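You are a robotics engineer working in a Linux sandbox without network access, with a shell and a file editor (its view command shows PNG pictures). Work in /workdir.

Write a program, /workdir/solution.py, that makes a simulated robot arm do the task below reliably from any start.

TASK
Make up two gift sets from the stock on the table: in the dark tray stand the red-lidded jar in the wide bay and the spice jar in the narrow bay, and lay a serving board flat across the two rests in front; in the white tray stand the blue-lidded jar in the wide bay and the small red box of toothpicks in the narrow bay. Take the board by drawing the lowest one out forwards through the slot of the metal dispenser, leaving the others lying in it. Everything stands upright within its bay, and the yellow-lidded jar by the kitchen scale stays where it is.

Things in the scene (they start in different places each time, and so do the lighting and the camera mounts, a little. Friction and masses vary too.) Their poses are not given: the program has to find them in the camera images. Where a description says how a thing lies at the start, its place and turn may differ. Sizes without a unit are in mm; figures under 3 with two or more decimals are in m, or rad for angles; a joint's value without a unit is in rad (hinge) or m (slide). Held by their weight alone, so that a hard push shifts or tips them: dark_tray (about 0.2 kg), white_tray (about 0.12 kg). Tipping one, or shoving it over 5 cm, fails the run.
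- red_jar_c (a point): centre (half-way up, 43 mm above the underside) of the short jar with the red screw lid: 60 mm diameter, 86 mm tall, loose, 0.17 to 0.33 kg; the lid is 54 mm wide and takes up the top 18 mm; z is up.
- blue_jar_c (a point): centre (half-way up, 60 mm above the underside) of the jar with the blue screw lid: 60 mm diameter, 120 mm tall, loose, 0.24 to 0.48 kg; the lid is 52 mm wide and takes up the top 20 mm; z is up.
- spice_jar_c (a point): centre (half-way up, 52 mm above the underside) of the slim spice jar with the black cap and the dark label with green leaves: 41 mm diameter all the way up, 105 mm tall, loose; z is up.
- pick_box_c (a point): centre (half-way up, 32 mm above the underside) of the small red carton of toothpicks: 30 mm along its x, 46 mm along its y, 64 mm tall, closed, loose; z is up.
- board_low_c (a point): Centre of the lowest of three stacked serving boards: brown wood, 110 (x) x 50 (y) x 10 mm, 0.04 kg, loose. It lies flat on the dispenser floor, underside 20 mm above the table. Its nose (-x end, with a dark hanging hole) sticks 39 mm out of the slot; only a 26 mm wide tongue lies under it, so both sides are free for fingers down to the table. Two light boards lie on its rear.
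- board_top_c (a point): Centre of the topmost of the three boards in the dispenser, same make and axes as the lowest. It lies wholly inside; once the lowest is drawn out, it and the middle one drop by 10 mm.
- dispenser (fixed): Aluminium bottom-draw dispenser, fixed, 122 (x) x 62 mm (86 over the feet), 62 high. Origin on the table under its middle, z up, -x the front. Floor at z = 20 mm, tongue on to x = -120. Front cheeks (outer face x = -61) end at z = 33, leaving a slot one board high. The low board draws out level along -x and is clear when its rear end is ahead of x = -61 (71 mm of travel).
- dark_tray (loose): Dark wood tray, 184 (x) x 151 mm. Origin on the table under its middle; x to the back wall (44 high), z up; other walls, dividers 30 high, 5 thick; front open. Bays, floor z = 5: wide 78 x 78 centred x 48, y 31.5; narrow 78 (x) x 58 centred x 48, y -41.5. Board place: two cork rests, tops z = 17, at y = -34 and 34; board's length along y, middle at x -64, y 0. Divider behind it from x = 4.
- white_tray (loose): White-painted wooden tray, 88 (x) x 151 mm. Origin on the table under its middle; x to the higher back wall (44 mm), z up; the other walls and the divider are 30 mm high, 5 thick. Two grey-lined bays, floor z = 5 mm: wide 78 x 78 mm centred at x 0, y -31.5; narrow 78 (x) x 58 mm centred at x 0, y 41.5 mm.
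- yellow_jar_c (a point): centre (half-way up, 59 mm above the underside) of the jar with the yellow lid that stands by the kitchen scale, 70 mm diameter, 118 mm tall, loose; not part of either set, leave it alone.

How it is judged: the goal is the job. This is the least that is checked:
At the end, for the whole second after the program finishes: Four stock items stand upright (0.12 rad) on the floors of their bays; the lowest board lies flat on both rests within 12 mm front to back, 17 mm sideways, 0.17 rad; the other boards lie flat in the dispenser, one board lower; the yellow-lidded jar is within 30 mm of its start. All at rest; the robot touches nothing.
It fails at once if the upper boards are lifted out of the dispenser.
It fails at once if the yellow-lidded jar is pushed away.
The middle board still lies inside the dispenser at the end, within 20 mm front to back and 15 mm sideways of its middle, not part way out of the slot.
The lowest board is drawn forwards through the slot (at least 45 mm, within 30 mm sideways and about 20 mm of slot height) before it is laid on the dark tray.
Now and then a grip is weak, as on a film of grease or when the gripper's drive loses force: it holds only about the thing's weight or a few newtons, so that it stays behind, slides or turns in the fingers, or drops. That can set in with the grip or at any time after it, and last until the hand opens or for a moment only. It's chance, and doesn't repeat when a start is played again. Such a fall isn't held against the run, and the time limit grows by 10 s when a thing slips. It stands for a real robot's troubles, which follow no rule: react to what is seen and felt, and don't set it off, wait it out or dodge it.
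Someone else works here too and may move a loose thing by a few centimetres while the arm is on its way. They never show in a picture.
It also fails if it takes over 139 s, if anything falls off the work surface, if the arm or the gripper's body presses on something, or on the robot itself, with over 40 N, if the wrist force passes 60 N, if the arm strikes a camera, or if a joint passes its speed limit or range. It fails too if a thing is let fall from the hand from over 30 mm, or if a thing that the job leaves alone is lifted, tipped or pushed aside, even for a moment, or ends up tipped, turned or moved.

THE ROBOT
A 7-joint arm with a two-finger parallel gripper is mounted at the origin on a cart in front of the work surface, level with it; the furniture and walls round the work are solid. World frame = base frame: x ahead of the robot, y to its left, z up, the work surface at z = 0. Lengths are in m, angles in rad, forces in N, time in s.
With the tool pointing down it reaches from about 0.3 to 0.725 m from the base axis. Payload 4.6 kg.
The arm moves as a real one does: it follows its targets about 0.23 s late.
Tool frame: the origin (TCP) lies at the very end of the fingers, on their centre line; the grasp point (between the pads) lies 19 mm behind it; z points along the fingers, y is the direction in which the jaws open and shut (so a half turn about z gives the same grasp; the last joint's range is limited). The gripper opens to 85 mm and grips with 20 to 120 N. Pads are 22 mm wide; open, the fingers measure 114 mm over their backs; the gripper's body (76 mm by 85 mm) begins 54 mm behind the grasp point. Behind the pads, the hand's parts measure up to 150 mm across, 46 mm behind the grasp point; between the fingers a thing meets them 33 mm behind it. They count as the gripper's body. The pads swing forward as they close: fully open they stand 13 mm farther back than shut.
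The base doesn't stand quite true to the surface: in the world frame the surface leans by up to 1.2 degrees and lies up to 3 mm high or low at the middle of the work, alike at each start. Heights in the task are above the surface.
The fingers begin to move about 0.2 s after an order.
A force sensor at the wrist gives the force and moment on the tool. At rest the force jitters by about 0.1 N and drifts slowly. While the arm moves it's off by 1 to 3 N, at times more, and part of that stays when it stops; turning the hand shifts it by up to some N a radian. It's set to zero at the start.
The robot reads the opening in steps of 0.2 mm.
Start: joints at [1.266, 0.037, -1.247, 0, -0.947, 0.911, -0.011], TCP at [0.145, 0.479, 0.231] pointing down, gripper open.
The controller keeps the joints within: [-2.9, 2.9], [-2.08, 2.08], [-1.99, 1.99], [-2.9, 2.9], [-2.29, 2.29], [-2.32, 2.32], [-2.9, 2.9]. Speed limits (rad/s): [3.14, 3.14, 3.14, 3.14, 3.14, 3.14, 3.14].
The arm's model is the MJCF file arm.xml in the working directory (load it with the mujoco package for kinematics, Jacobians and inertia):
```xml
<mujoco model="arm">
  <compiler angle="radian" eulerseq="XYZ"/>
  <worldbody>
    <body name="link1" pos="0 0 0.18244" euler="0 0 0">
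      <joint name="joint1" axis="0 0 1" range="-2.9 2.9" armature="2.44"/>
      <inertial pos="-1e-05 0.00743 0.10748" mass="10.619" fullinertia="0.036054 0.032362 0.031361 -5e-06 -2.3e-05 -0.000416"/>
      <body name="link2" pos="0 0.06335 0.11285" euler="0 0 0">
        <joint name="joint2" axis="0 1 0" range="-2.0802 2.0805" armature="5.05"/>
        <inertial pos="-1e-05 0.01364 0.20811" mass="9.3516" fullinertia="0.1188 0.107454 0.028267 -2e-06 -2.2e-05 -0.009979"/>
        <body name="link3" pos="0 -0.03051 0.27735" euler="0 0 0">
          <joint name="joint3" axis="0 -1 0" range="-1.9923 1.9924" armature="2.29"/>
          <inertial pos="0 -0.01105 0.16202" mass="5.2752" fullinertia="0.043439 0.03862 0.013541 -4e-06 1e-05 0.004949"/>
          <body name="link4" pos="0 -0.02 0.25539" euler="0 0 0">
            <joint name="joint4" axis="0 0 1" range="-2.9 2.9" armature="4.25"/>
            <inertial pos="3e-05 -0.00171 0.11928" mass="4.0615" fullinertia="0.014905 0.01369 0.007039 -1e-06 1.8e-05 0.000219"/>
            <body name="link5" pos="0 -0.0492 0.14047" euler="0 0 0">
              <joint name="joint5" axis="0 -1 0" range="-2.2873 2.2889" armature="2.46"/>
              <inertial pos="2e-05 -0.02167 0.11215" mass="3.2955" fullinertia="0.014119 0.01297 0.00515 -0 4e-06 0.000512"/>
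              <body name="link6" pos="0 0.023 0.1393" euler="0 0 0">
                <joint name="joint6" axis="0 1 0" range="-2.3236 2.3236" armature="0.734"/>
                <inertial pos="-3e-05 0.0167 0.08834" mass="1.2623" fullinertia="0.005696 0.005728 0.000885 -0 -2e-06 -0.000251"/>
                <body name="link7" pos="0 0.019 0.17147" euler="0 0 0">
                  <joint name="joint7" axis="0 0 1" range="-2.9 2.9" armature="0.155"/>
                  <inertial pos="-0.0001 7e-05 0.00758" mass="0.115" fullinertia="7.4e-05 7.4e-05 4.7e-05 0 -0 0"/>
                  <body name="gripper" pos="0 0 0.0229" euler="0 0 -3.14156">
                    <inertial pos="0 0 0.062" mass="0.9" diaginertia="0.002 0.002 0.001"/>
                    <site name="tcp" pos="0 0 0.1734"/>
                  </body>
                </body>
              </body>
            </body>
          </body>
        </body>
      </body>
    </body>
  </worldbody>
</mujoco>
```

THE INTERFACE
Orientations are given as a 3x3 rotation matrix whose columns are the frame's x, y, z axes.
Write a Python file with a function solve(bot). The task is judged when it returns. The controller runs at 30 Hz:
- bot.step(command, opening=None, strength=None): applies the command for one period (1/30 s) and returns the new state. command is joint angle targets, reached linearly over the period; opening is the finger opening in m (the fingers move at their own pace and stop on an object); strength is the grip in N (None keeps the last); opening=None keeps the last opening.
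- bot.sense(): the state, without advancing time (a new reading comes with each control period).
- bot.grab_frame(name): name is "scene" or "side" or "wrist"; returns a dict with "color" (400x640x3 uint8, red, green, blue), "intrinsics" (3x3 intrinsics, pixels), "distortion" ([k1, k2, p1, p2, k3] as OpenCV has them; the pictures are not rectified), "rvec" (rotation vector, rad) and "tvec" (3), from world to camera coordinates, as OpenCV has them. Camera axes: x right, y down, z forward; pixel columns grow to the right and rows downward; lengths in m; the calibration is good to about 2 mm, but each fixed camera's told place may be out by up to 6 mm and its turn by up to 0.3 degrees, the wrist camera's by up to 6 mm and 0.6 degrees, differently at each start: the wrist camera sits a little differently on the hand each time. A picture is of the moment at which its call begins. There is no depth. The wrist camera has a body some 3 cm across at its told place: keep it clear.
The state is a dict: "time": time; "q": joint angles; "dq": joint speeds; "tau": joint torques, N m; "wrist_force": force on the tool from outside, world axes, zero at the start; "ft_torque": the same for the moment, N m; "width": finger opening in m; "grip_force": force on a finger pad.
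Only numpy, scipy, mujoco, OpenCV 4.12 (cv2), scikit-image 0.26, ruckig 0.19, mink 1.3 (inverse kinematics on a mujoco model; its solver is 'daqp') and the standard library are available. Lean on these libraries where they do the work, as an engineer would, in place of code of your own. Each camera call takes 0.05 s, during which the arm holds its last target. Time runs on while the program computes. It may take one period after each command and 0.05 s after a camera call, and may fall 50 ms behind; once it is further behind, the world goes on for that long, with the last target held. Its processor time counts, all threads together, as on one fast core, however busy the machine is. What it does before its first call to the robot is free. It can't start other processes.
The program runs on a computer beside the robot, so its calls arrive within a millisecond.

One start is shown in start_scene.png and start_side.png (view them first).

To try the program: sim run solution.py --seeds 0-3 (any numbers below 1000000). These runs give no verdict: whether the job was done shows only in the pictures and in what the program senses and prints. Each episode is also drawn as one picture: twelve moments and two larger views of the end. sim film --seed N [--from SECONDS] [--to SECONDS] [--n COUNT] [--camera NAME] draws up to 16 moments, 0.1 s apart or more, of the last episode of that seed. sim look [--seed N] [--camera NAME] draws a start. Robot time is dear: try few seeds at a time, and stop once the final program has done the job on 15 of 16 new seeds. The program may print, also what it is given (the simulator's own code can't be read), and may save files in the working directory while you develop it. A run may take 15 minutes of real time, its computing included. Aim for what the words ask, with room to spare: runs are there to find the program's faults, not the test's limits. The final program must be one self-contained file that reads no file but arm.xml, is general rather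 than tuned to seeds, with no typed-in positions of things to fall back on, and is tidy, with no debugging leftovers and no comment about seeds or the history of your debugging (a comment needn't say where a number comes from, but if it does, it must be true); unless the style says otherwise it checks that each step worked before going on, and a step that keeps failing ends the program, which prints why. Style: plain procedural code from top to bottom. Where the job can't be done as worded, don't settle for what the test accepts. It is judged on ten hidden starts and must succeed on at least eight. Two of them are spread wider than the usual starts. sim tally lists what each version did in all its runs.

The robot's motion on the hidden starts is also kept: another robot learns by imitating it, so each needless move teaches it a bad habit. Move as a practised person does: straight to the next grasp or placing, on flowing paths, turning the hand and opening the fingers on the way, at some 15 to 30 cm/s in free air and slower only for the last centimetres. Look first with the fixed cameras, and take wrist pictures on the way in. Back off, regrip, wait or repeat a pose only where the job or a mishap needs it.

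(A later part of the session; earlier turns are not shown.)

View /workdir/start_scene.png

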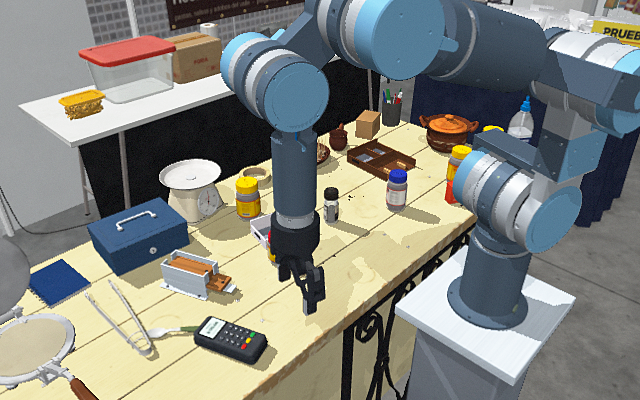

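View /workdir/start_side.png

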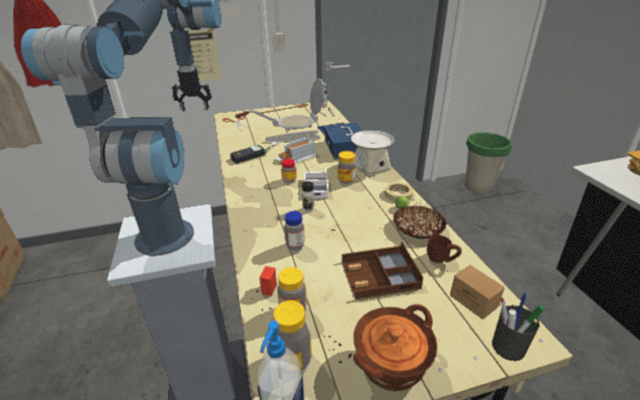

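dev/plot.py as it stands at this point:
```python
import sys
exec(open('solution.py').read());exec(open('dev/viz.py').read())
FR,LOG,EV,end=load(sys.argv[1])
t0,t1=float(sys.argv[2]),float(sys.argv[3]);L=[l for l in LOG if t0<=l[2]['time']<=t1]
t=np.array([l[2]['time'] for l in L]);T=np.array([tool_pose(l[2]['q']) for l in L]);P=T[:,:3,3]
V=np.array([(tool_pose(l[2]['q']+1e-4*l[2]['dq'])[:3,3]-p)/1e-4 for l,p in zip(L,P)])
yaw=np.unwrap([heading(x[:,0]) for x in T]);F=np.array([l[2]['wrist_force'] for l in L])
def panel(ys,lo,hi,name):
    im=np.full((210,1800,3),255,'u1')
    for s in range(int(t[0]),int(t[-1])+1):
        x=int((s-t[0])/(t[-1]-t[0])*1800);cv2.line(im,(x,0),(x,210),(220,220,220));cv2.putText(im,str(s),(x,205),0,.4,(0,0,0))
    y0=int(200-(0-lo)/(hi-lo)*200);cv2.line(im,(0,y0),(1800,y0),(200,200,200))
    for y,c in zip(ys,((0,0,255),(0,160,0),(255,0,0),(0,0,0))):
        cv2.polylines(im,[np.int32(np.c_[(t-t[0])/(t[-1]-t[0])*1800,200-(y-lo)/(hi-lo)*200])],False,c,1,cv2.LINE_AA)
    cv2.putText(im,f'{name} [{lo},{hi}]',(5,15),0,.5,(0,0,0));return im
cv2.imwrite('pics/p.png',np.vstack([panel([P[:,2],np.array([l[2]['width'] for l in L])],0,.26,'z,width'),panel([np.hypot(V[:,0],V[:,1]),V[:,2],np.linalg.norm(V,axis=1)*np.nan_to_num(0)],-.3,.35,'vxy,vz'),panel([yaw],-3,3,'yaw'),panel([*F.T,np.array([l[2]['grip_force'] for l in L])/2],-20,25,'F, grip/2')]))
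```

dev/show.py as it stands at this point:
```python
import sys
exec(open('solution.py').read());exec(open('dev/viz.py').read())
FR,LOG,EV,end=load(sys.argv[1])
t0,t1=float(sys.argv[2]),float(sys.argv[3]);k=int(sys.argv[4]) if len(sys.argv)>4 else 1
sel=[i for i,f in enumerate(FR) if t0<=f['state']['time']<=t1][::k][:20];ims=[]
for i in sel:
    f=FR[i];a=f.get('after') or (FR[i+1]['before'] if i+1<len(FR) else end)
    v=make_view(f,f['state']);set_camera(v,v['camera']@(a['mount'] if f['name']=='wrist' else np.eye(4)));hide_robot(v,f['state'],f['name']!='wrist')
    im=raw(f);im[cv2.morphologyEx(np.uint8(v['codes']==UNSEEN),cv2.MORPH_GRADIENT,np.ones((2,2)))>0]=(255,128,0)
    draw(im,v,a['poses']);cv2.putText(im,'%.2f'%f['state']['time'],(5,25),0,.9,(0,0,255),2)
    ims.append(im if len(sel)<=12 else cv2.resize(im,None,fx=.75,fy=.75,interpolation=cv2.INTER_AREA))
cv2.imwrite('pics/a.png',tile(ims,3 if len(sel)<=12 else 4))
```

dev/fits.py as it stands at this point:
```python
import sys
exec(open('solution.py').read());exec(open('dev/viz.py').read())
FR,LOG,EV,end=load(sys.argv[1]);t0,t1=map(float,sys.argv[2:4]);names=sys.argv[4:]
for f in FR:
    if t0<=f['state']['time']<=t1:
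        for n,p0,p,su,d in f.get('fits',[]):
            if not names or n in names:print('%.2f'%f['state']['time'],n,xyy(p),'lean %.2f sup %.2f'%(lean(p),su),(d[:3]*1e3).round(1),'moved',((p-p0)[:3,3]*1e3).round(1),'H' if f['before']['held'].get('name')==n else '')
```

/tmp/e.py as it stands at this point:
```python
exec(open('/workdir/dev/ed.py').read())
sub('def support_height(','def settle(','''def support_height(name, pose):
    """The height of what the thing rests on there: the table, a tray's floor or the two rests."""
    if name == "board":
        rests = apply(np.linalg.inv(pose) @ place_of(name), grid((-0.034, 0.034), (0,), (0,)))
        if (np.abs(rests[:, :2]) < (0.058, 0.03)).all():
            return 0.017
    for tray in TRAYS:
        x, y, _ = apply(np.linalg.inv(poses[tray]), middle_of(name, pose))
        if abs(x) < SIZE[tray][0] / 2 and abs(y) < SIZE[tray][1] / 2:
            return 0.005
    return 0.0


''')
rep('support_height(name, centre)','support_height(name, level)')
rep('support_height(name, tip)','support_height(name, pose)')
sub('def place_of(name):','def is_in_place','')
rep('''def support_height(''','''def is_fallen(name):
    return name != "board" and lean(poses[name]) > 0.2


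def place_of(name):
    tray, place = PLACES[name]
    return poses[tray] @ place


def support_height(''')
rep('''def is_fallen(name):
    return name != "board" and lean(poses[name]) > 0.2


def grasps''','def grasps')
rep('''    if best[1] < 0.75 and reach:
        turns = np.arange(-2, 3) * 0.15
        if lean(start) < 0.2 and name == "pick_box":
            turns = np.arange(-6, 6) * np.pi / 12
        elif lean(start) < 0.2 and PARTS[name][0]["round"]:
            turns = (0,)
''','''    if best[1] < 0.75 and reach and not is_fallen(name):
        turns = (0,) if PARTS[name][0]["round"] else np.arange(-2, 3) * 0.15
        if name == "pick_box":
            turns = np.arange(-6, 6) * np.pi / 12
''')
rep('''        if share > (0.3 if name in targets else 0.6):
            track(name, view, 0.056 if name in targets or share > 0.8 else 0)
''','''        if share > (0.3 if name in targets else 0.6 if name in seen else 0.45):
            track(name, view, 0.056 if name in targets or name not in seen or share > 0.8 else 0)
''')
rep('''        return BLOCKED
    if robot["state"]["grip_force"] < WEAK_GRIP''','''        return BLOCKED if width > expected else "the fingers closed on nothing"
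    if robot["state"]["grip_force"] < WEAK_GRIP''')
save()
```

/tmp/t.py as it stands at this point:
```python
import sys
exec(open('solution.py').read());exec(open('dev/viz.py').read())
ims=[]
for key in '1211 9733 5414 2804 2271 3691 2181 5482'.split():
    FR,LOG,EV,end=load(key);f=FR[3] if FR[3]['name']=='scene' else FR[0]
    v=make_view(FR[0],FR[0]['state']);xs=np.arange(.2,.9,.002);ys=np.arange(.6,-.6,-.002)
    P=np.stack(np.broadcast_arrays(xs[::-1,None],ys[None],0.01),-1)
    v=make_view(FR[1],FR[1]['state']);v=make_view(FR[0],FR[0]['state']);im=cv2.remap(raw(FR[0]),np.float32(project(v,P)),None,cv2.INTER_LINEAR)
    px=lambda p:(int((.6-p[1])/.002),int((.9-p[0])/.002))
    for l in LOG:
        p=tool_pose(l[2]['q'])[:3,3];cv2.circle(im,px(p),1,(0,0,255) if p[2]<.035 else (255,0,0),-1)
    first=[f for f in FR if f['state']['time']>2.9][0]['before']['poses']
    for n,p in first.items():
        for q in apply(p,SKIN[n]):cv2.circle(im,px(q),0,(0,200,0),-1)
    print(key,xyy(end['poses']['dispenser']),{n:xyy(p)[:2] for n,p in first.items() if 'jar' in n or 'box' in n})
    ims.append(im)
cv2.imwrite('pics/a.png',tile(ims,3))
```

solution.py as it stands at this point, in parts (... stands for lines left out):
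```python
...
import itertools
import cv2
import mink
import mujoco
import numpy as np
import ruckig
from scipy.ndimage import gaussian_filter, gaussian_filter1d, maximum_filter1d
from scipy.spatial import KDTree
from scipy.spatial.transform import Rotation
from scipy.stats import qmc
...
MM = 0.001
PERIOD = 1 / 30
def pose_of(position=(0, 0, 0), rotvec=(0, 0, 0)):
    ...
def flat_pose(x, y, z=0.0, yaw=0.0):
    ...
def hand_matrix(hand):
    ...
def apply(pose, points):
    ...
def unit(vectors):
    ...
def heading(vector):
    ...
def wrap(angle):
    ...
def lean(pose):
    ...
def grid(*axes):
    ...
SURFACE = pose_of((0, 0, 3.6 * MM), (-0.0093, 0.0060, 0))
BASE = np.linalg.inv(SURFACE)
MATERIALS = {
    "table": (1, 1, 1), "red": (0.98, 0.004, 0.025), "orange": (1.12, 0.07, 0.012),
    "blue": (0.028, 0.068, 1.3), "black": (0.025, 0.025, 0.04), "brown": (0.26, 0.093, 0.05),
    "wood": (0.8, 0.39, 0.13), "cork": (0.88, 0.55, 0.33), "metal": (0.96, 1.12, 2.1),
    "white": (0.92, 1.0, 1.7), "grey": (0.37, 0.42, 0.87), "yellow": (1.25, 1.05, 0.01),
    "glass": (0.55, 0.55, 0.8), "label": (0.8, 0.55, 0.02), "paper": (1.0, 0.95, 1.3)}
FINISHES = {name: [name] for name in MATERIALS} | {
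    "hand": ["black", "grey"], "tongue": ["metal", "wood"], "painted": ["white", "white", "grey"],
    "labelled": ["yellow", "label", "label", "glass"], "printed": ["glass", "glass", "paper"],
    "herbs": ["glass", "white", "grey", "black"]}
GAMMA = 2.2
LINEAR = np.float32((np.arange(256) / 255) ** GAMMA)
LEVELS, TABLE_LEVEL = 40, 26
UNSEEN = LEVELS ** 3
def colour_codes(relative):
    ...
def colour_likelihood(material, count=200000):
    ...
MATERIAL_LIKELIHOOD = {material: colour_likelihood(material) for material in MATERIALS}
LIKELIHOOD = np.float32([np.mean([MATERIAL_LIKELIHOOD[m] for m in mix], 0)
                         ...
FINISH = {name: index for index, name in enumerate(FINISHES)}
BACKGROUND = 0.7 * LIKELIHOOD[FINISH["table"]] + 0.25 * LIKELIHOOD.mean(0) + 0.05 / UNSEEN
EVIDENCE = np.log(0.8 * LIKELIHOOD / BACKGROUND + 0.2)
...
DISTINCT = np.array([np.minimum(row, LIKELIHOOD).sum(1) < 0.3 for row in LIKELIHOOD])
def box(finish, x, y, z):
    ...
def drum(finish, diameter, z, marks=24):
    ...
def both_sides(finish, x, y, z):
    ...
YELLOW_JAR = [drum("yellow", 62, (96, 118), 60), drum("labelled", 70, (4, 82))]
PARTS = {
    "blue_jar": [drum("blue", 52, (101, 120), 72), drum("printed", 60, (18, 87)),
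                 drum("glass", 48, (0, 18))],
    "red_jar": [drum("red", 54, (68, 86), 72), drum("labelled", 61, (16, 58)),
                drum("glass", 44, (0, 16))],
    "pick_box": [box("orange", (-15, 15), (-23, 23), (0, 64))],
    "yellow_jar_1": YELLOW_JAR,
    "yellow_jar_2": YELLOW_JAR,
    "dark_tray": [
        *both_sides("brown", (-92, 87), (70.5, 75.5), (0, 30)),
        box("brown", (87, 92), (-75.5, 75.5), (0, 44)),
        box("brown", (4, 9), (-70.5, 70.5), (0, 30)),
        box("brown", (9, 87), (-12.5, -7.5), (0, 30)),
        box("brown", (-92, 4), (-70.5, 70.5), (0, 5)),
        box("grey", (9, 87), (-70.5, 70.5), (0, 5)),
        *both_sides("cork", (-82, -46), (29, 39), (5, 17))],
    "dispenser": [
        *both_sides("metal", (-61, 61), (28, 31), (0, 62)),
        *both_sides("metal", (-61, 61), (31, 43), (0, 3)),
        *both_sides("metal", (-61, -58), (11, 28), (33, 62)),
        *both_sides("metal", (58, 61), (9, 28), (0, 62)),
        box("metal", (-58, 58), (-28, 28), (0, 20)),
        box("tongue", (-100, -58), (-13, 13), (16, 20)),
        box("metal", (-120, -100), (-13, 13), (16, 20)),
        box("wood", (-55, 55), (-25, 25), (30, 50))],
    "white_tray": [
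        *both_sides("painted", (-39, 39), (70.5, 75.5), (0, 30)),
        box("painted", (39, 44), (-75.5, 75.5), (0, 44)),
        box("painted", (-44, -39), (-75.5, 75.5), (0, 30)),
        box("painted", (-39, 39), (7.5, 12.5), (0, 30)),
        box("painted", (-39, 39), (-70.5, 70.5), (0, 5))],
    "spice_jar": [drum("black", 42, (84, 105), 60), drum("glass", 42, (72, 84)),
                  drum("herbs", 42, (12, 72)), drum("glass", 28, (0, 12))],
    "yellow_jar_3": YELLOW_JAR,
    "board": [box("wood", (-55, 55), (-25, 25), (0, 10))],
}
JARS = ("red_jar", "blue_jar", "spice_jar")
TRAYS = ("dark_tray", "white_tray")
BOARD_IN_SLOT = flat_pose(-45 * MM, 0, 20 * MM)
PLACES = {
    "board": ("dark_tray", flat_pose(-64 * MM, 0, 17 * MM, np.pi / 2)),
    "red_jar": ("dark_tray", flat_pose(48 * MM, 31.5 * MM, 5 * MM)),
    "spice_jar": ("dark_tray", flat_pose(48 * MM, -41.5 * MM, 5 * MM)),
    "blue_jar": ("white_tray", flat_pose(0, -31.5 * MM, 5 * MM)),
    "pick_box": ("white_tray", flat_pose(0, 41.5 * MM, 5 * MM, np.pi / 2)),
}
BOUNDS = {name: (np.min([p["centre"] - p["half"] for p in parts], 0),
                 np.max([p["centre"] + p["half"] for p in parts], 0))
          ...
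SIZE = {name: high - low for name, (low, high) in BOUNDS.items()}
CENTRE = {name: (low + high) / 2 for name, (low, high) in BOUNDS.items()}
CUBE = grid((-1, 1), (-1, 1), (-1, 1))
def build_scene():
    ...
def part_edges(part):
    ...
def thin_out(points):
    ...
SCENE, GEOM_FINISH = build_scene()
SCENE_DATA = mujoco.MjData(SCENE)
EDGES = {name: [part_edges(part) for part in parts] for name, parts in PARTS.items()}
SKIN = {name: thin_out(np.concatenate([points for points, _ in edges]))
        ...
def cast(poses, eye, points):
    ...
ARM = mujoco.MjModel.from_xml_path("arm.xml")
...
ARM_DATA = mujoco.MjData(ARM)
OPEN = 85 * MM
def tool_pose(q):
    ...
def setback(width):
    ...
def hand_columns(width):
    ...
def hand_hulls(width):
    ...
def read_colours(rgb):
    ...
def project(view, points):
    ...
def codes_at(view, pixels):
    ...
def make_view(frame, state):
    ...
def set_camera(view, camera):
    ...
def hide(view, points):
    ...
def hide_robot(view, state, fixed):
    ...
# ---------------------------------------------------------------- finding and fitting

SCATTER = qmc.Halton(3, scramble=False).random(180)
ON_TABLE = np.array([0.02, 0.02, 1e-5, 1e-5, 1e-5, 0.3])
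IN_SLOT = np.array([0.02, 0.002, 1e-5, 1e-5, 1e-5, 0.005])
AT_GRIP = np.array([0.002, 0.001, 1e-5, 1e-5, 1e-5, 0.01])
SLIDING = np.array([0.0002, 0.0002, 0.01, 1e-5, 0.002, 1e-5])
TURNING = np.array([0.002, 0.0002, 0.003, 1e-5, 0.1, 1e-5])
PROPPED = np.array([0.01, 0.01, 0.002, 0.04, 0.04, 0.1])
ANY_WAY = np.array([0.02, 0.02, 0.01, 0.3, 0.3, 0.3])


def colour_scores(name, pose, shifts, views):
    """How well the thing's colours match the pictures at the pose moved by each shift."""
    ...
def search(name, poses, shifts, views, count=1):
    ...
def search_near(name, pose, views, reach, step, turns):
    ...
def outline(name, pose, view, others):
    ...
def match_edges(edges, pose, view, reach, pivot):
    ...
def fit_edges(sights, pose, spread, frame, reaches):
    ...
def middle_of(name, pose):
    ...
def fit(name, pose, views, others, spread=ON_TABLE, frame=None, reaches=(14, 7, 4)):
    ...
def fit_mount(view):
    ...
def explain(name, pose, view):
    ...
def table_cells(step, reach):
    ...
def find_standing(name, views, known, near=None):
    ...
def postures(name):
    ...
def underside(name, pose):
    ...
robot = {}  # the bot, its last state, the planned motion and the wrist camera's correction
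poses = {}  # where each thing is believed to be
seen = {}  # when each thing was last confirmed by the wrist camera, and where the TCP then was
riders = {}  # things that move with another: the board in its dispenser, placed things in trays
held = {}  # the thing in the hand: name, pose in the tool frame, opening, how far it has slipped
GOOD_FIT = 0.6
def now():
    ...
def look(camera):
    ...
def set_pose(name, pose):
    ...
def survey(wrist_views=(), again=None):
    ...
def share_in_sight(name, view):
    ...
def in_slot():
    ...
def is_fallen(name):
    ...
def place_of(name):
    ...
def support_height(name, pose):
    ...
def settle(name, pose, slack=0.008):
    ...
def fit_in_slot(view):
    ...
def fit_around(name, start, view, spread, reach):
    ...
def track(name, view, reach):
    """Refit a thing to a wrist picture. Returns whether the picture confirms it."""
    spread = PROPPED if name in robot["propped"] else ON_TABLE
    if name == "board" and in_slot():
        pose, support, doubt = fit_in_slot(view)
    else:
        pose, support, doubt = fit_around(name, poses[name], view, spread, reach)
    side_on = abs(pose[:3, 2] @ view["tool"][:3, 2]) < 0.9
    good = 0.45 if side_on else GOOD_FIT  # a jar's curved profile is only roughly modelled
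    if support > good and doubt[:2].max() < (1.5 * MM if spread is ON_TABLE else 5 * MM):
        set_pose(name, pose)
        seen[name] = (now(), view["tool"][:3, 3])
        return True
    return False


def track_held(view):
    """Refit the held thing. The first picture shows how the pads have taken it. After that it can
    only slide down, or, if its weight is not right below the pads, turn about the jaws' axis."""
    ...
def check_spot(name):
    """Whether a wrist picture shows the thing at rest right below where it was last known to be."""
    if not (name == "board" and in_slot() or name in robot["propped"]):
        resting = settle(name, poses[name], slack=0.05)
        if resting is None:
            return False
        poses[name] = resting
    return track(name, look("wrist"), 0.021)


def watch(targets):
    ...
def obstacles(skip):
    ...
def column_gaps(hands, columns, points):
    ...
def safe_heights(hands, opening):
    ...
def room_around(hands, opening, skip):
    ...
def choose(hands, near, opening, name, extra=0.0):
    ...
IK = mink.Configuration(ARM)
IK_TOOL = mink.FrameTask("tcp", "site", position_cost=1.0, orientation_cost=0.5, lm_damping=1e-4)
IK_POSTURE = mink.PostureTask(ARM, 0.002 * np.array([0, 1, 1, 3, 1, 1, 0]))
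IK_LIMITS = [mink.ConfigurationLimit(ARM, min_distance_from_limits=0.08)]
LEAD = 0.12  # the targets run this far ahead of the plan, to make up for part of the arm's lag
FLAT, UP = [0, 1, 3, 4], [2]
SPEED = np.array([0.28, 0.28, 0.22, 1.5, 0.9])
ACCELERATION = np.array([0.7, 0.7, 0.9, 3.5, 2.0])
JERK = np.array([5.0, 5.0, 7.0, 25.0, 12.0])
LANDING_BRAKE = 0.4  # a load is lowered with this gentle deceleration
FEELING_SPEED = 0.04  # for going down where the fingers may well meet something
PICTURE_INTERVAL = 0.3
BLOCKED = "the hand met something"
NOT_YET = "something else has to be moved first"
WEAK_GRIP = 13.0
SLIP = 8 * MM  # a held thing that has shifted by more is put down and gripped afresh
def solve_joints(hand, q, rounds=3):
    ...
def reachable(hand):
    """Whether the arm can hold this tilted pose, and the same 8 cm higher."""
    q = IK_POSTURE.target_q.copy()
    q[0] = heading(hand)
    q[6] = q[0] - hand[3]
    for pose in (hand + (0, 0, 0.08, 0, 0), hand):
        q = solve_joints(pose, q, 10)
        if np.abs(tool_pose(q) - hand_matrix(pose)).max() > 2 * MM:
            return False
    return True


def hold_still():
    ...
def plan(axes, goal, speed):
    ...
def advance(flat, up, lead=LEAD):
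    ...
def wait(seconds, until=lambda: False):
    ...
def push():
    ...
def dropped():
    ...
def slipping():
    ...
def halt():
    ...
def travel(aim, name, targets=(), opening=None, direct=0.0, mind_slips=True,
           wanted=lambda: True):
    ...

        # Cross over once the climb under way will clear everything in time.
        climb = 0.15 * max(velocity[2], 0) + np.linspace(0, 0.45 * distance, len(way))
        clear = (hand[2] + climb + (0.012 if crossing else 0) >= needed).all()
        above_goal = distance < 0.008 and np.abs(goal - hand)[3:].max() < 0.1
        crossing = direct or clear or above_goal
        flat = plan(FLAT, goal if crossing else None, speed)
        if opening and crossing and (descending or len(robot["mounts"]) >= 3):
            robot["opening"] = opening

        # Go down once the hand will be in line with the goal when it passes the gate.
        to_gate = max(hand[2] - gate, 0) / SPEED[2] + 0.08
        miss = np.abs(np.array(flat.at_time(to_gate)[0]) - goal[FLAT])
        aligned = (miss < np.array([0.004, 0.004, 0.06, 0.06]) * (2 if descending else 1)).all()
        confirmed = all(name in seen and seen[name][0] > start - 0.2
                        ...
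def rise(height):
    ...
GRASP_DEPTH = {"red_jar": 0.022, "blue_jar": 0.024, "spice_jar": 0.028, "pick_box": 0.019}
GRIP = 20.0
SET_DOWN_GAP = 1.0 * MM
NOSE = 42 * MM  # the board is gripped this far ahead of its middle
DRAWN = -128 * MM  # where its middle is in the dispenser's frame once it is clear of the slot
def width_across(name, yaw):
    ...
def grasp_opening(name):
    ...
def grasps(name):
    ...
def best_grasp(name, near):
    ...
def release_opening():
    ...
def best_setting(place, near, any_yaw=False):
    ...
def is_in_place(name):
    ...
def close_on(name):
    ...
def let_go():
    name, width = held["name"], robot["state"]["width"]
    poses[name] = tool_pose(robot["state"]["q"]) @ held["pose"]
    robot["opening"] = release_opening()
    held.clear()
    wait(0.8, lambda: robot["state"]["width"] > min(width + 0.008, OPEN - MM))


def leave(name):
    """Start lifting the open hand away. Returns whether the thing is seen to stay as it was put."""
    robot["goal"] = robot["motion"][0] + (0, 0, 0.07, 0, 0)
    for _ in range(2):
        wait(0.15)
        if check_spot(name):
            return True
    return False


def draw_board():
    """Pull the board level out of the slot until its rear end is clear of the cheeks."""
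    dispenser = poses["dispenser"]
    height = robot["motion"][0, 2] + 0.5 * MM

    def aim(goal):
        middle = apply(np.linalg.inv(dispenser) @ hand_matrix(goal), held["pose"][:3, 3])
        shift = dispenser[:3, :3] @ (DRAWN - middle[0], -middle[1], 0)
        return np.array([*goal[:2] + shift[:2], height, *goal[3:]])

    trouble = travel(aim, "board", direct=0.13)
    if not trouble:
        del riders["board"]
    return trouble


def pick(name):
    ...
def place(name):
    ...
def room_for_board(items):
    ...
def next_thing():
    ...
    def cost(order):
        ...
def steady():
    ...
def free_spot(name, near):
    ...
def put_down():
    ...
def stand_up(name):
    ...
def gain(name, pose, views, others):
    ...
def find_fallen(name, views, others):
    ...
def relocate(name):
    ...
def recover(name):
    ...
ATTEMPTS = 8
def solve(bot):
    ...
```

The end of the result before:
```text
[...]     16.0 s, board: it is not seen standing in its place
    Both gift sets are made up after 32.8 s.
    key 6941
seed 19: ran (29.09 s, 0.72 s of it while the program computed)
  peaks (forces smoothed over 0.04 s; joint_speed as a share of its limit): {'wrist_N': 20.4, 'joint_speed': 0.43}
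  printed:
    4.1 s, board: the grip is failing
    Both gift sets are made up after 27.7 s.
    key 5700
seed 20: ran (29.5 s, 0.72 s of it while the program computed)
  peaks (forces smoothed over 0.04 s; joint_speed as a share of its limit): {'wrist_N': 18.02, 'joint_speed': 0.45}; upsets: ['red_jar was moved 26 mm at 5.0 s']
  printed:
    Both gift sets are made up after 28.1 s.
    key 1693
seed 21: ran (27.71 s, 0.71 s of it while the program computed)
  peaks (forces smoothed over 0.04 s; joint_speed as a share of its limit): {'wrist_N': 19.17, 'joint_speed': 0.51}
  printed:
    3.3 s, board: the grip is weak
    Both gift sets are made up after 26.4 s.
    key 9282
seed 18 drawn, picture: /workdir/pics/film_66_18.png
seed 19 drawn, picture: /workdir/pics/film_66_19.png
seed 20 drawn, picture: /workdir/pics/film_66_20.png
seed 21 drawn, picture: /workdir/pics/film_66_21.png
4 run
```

```bash
cd /workdir && python dev/plot.py 6941 0 20; python dev/show.py 6941 9 17 1; python dev/fits.py 6941 15 17 board dark_tray
```

View /workdir/pics/film_62_12.png

View /workdir/pics/a.png

View /workdir/pics/p.png

```text
15.06 board [ 452.3 -289.5   85.5   73.7] lean 0.00 sup 0.05 [0.2 0.2 0.2] moved [ 0.  0. -0.] H
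15.06 board [ 452.8 -287.8   85.2   73.7] lean 0.02 sup 0.40 [1.1 0.2 1.6] moved [ 0.5  1.8 -0.4] H
15.06 board [ 452.  -290.6   73.8   73.7] lean 0.21 sup 0.42 [1.2 0.2 1.8] moved [ 0.1  0.5 -3.5] H
15.06 board [ 451.9 -290.8   72.3   73.6] lean 0.28 sup 0.28 [1.2 0.2 1.8] moved [1.2 4.4 4.6] H
15.06 board [ 450.8 -294.4   67.8   73.6] lean 0.49 sup 0.42 [1.4 0.2 1.7] moved [2.4 8.4 9.8] H
15.06 board [ 446.4 -309.5   52.    73.6] lean 1.01 sup 0.26 [1.2 0.2 1.8] moved [1.5 5.2 1.7] H
15.06 dark_tray [ 520.2 -312.4    0.   -12.9] lean 0.00 sup 0.97 [0.2 0.3 0. ] moved [0.9 2.  0. ] 
15.97 board [ 460.3 -295.1   17.    78.3] lean 0.00 sup 0.43 [0.3 0.3 0. ] moved [2.7 3.1 0. ] 
15.97 board [ 464.  -285.2   17.    77.3] lean 0.00 sup 0.72 [0.2 0.7 0. ] moved [-0.6 -1.   0. ] 
15.97 board [ 464.1 -285.2   17.    77.1] lean 0.00 sup 0.69 [0.2 0.7 0. ] moved [ 0.1  0.  -0. ] 
16.02 board [ 464.  -285.3   17.    77. ] lean 0.00 sup 0.72 [0.2 0.7 0. ] moved [-0.1 -0.2  0. ] 
16.02 board [ 463.4 -288.3   17.    77. ] lean 0.00 sup 0.62 [0.2 0.3 0. ] moved [-0.7 -3.1 -0. ] 
16.02 board [ 463.3 -288.5   17.    77. ] lean 0.00 sup 0.65 [0.2 0.3 0. ] moved [-0.1 -0.3 -0. ] 
16.27 dark_tray [ 518.6 -311.7    0.   -12.9] lean 0.00 sup 0.51 [0.3 0.3 0. ] moved [-1.6  0.6  0. ] 
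16.27 dark_tray [ 519.3 -311.     0.   -12.7] lean 0.00 sup 0.55 [0.2 0.2 0. ] moved [-0.8 -5.7  0. ] 
16.27 dark_tray [ 518.6 -311.7    0.   -12.9] lean 0.00 sup 0.54 [0.3 0.3 0. ] moved [-0.7 -0.7  0. ] 
16.27 board [ 463.6 -287.5   17.    77. ] lean 0.00 sup 0.60 [0.3 0.6 0. ] moved [-0.4 -2.2  0. ] 
16.27 board [ 461.9 -295.    17.    77.4] lean 0.00 sup 0.49 [0.3 0.3 0. ] moved [-2.1 -2.7  0. ] 
16.27 board [ 461.8 -295.1   17.    77. ] lean 0.00 sup 0.71 [0.3 0.4 0. ] moved [-0.1 -0.1  0. ] 
16.62 dark_tray [ 519.3 -310.8    0.   -13.2] lean 0.00 sup 0.76 [0.2 0.2 0. ] moved [-0.9  1.5  0. ] 
16.62 board [ 461.2 -294.9   17.    77. ] lean 0.00 sup 0.99 [0.3 0.3 0. ] moved [-0.6  0.2 -0. ] 
16.98 dark_tray [ 518.9 -311.1    0.   -12.9] lean 0.00 sup 0.55 [0.2 0.2 0. ] moved [-0.3 -0.3  0. ] 
16.98 board [ 460.7 -296.3   17.    76.9] lean 0.00 sup 0.88 [0.3 0.3 0. ] moved [-0.5 -1.3 -0. ]
```

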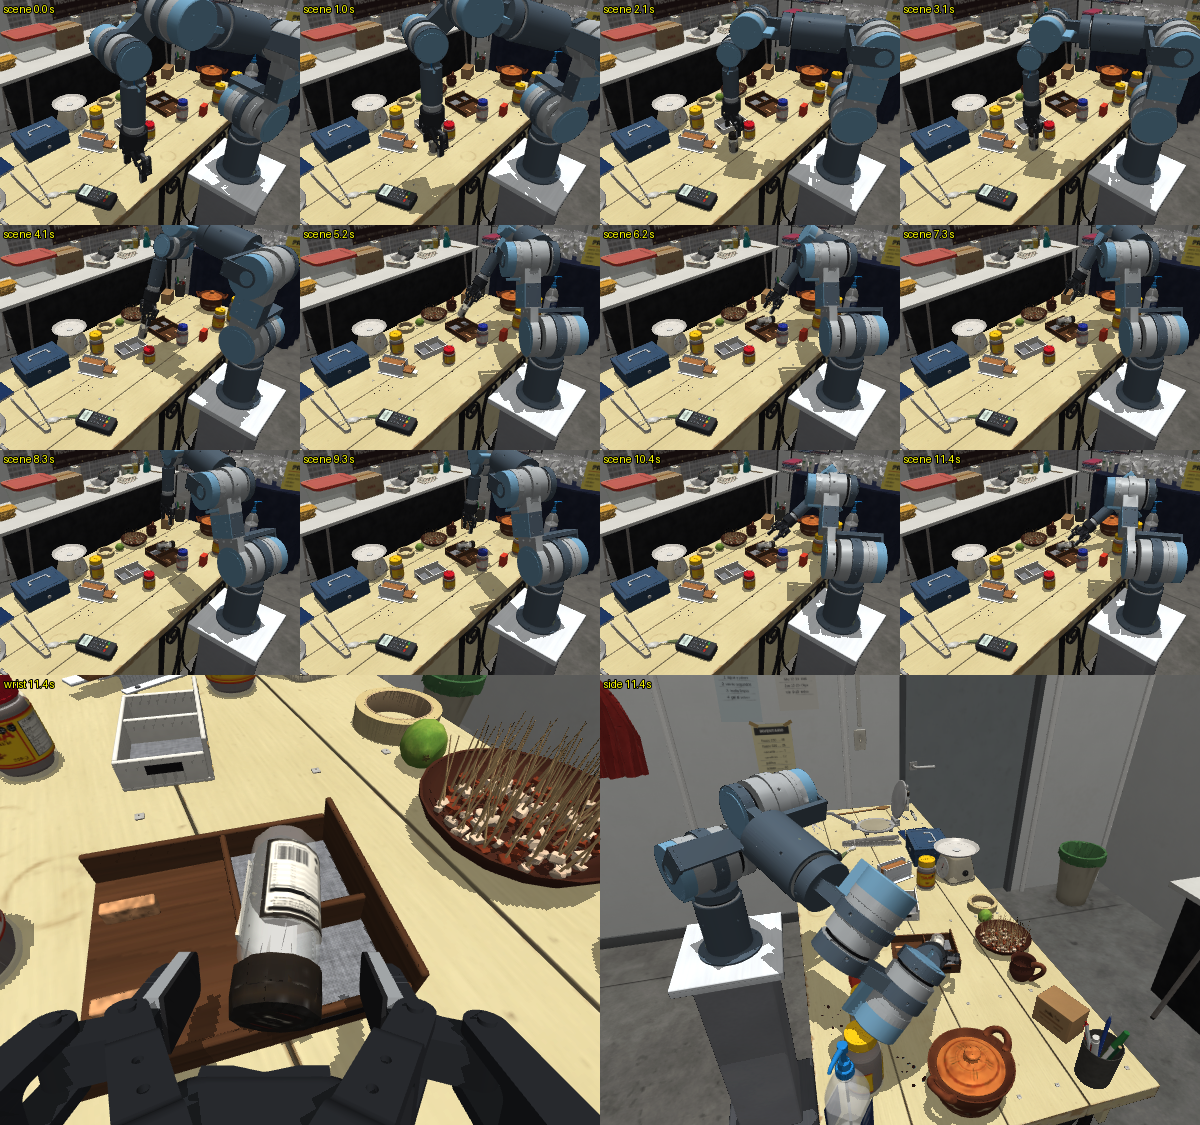

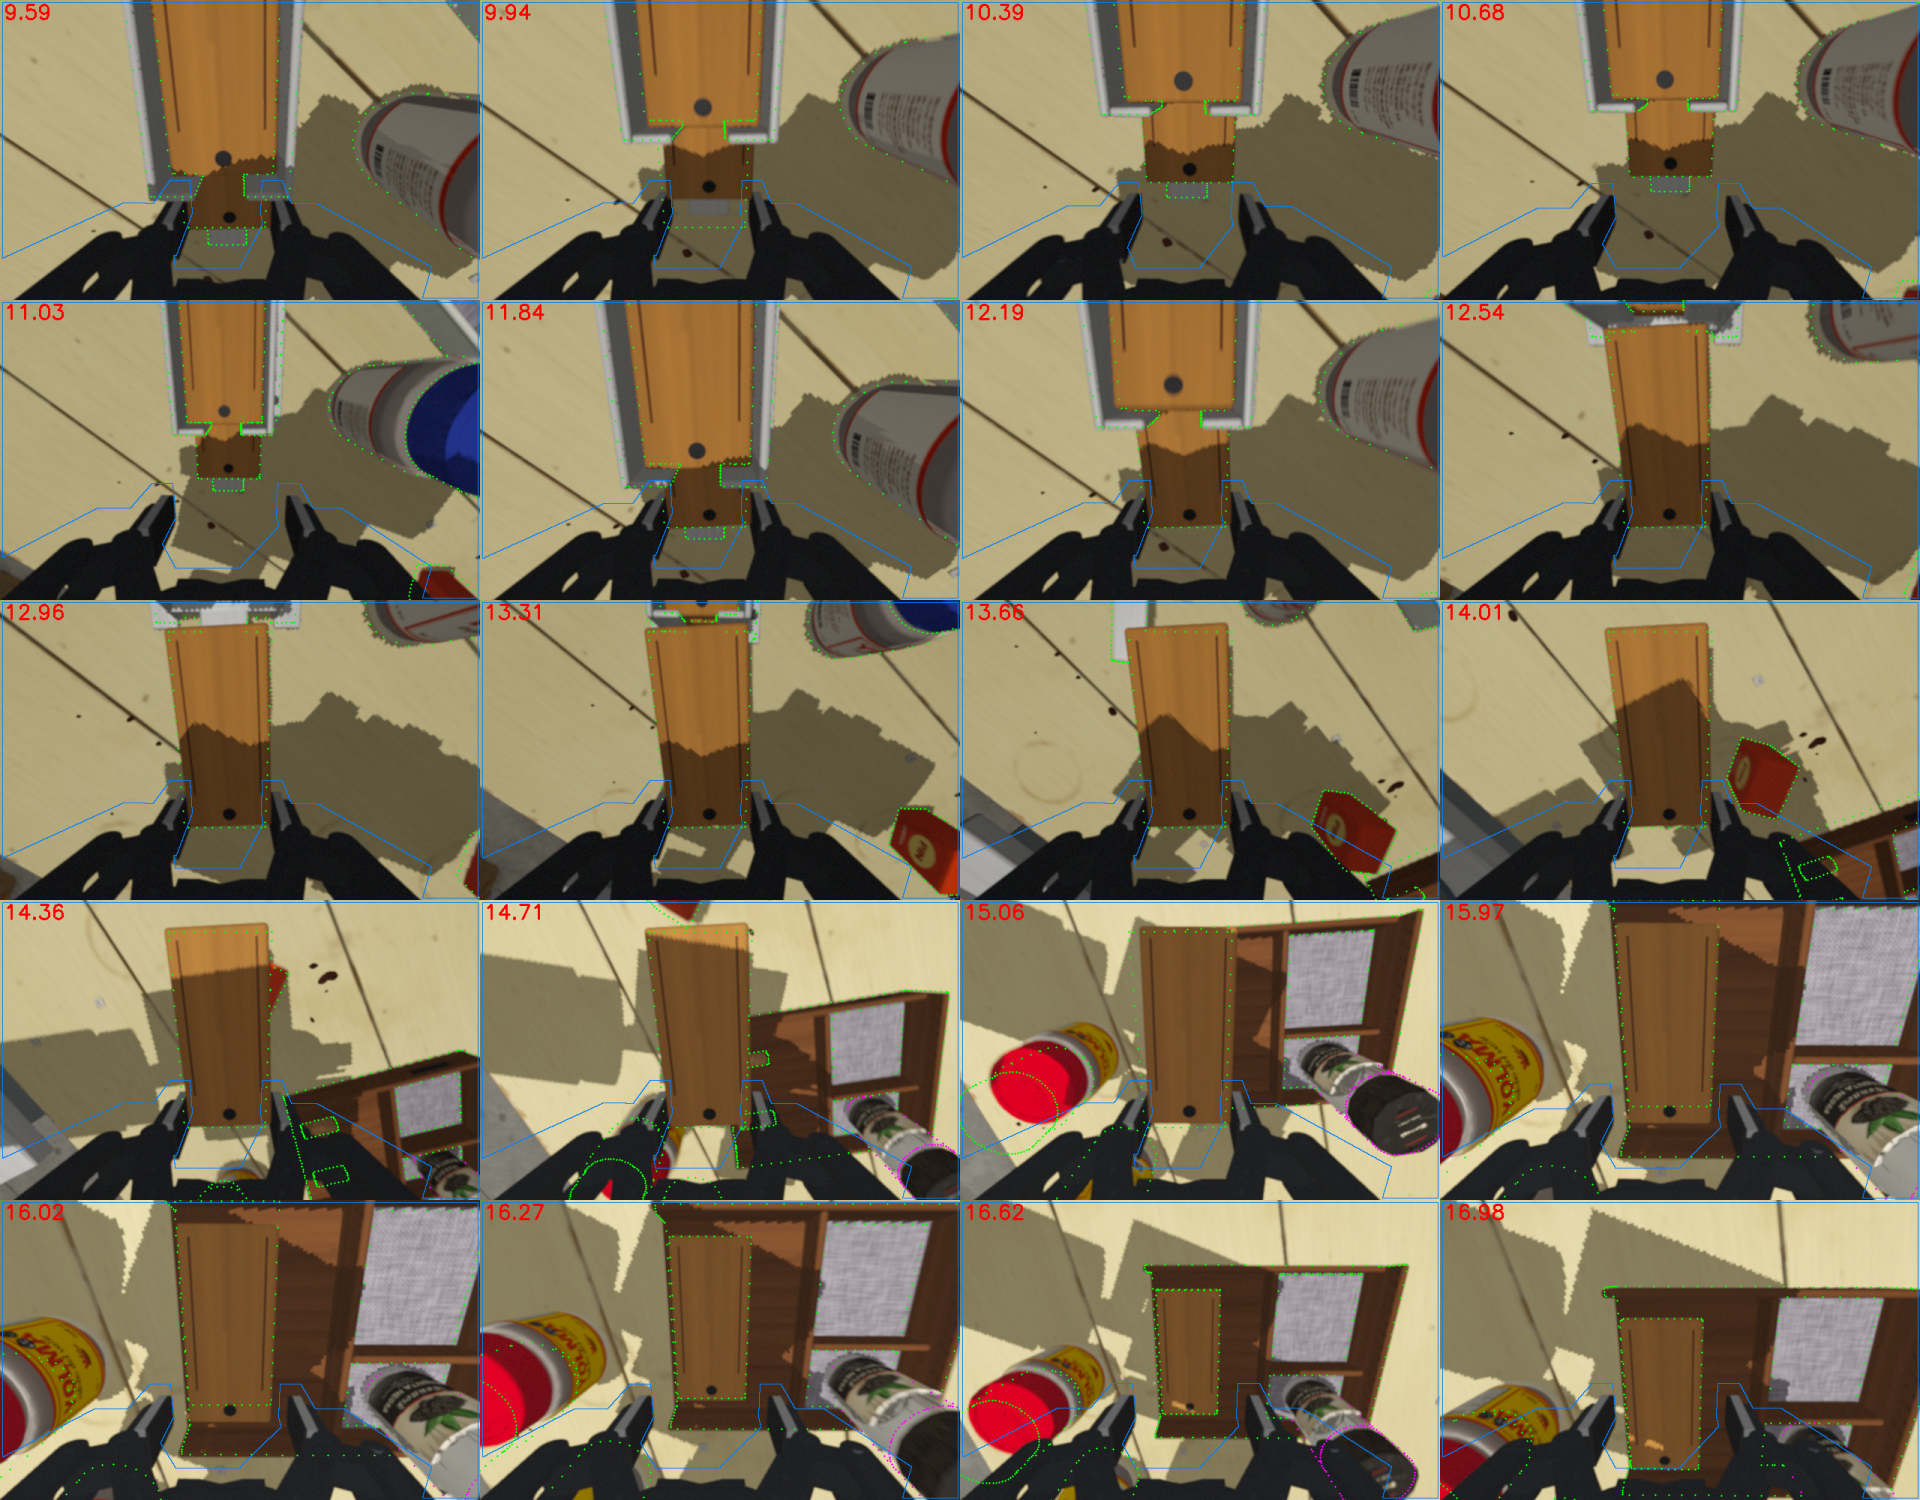

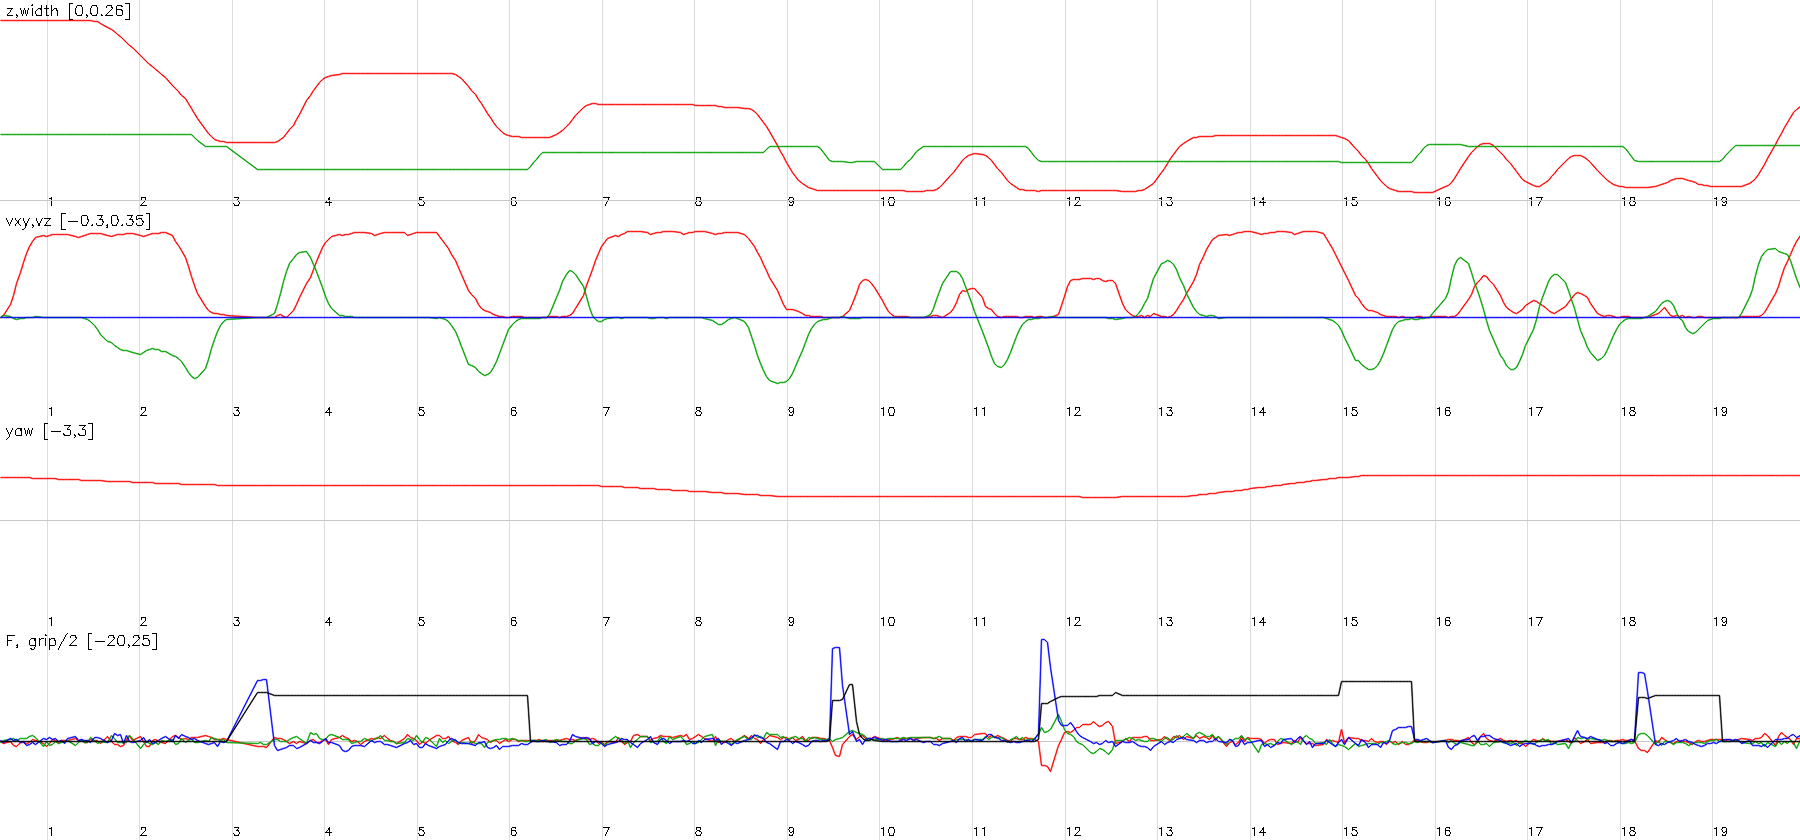

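```bash
cd /workdir && cat > /tmp/e.py <<'E'
exec(open('/workdir/dev/ed.py').read())
rep('''    """Whether the arm can hold this tilted pose, and the same 8 cm higher."""''','''    """Whether the arm can hold this tilted pose, and the same 8 cm higher, with its wrist above
    the stock and above the taller goods that stand around the work."""''')
rep('''            return False
    return True


def hold_still''','''            return False
    x, y, z = ARM_DATA.xpos[5:7].T
    return (z > np.where((np.abs(y) < 0.3) & (x < 0.65), 0.22, 0.33)).all()


def hold_still''')
rep('TURNING = np.array([0.002, 0.0002, 0.003, 1e-5, 0.1, 1e-5])','TURNING = np.array([0.002, 0.0005, 0.003, 1e-5, 0.1, 0.02])')
rep('''        if opening and crossing and (descending or len(robot["mounts"]) >= 3):
''','''        # The fingers stay wide at first, while the wrist camera is calibrated on them.
        if opening and crossing and (opening > width - MM or descending or len(robot["mounts"]) >= 3):
''')
sub('def leave(name):','def draw_board','''def leave(name):
    """Start lifting the open hand away. Returns whether the thing is seen to stay as it was put."""
    robot["goal"] = robot["motion"][0] + (0, 0, 0.07, 0, 0)
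    resting = settle(name, poses[name], slack=0.03)
    for _ in range(3 * (resting is not None)):
        wait(0.15)
        pose, support, _ = fit(name, resting, [look("wrist")], poses)
        if support > 0.4 and np.linalg.norm(pose[:3, 3] - resting[:3, 3]) < 0.008:
            poses[name] = pose
            return True
    return False


''')
save()
E
python /tmp/e.py
cat > dev/mnt.py <<'E'
import sys,os
exec(open('solution.py').read());exec(open('dev/viz.py').read())
for p in sorted(glob.glob('data/run_[0-9]*.pkl')):
    FR,LOG,EV,end=load(p[9:-4]);R=[]
    for f in FR:
        if f['name']=='wrist' and f['state']['width']>.084 and len(R)<12:
            m,s=fit_mount(make_view(f,f['state']));R.append([s,*m[:3,3]*1e3,*np.degrees(cv2.Rodrigues(m[:3,:3])[0].ravel())])
    R=np.array(R);g=R[R[:,0]>.8]
    print(p[9:-4],R[:,0].round(1),np.median(g[:,1:],0).round(1) if len(g) else None,g[:,1:4].std(0).round(1) if len(g) else '')
E
python dev/mnt.py
```

```text
0191 [0.4 0.5 0.5 0.2 0.9 1. ] [-1.6  1.4  1.6 -0.  -0.   0.1] [0.1 0.  0.1]
1211 [0.2 0.5 0.5 0.4 1. ] [-0.2 -0.  -2.1 -0.   0.   0.2] [0. 0. 0.]
1308 [0.2 0.5 0.5 1.  1.  1.  0.9 1.  0.9 1.  1.  1. ] [-2.9 -3.6 -5.   0.  -0.  -0.2] [0.1 0.3 0.2]
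1693 [0.3 0.5 0.5 1.  0.9] [-2.1  0.1 -1.  -0.  -0.   0.2] [0.1 0.  0.7]
1755 [0.2 0.5 0.5 0.9 0.8 1.  1.  1.  0.3 1. ] [ 3.4  0.3  1.1 -0.   0.   0.1] [0.1 0.1 0.5]
2181 [0.2 0.5 0.5 0.8 1.  1.  1.  1.  1.  1. ] [ 1.9 -2.2 -6.4 -0.   0.   0.3] [0.1 0.  0.4]
2271 [0.4 0.5 0.5 0.8 1.  0.8 0.9 1.  1.  0.9 1. ] [-3.7 -0.9  1.2  0.  -0.   0.3] [0.1 0.1 0.4]
2804 [0.4 0.5 0.5 0.6 1.  1.  1.  1.  1.  1.  1.  0.9] [-2.1  0.  -0.4 -0.  -0.   0.2] [0.  0.1 0.1]
3691 [0.3 0.5 0.5 0.8 1.  0.9 0.7 1.  0.9 0.7 0.9 1. ] [-1.2  2.8  1.5 -0.  -0.  -0.2] [0.2 0.2 0.4]
4706 [0.4 0.5 0.5 0.8 1.  1.  1.  1.  1.  1.  0.7 0.8] [-3.6 -3.2 -2.   0.  -0.   0.4] [0.  0.1 0.1]
5414 [0.3 0.5 0.5 0.9 1.  1.  0.7 1.  1.  0.9 0.5 1. ] [-1.9  2.9 -6.9 -0.  -0.   0.3] [0.1 0.1 0.2]
5482 [0.2 0.5 0.5 1.  1.  1.  1.  0.7 0.9 1.  1.  0.9] [-3.8 -3.7 -6.3  0.  -0.  -0.1] [0.1 0.1 0.1]
5554 [0.4 0.5 0.5 0.5 1.  0.9 0.8 0.9 0.9 0.7 1.  1. ] [-4.4  0.  -1.5 -0.  -0.   0.1] [0.1 0.2 0.2]
5603 [0.2 0.3 0.5 1.  1.  1.  1.  0.8 1.  1.  1.  1. ] [ 2.2 -2.1 -2.6  0.   0.   0.3] [0.  0.1 0.1]
5700 [0.2 0.5 0.5 1.  0.9] [ 0.9 -1.  -3.1 -0.   0.  -0.2] [0.  0.  0.2]
5886 [0.5 0.5 0.5 0.7 1.  1.  1.  1.  1.  1. ] [-5.1 -0.5 -0.5 -0.  -0.  -0. ] [0.  0.  0.1]
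6941 [0.3 0.5 0.5 0.5 0.5 0.7] None 
8520 [0.4 0.5 0.5 1.  0.9 1. ] [-3.5  5.3 -4.1 -0.  -0.  -0.2] [0.  0.1 0.1]
8692 [0.2 0.3 0.5 1.  0.9 1.  1.  1.  1.  0.9 0.8 1. ] [-0.1 -1.2 -2.1 -0.  -0.  -0.2] [0.  0.1 0.1]
8959 [0.2 0.3 0.5 0.5 1.  1.  0.7 0.9 0.6 0.5] [-1.1 -3.4 -0.8  0.  -0.  -0.1] [0.2 0.  0.3]
9282 [0.3 0.5 0.5 0.8 1. ] [-2.1  1.9 -1.  -0.  -0.   0.1] [0.1 0.1 0. ]
9733 [0.3 0.5 0.5 0.5 0.8 1.  1.  1.  1.  0.8 1.  1. ] [-3.3 -2.4 -2.5  0.  -0.   0.1] [0.1 0.1 0.3]
```

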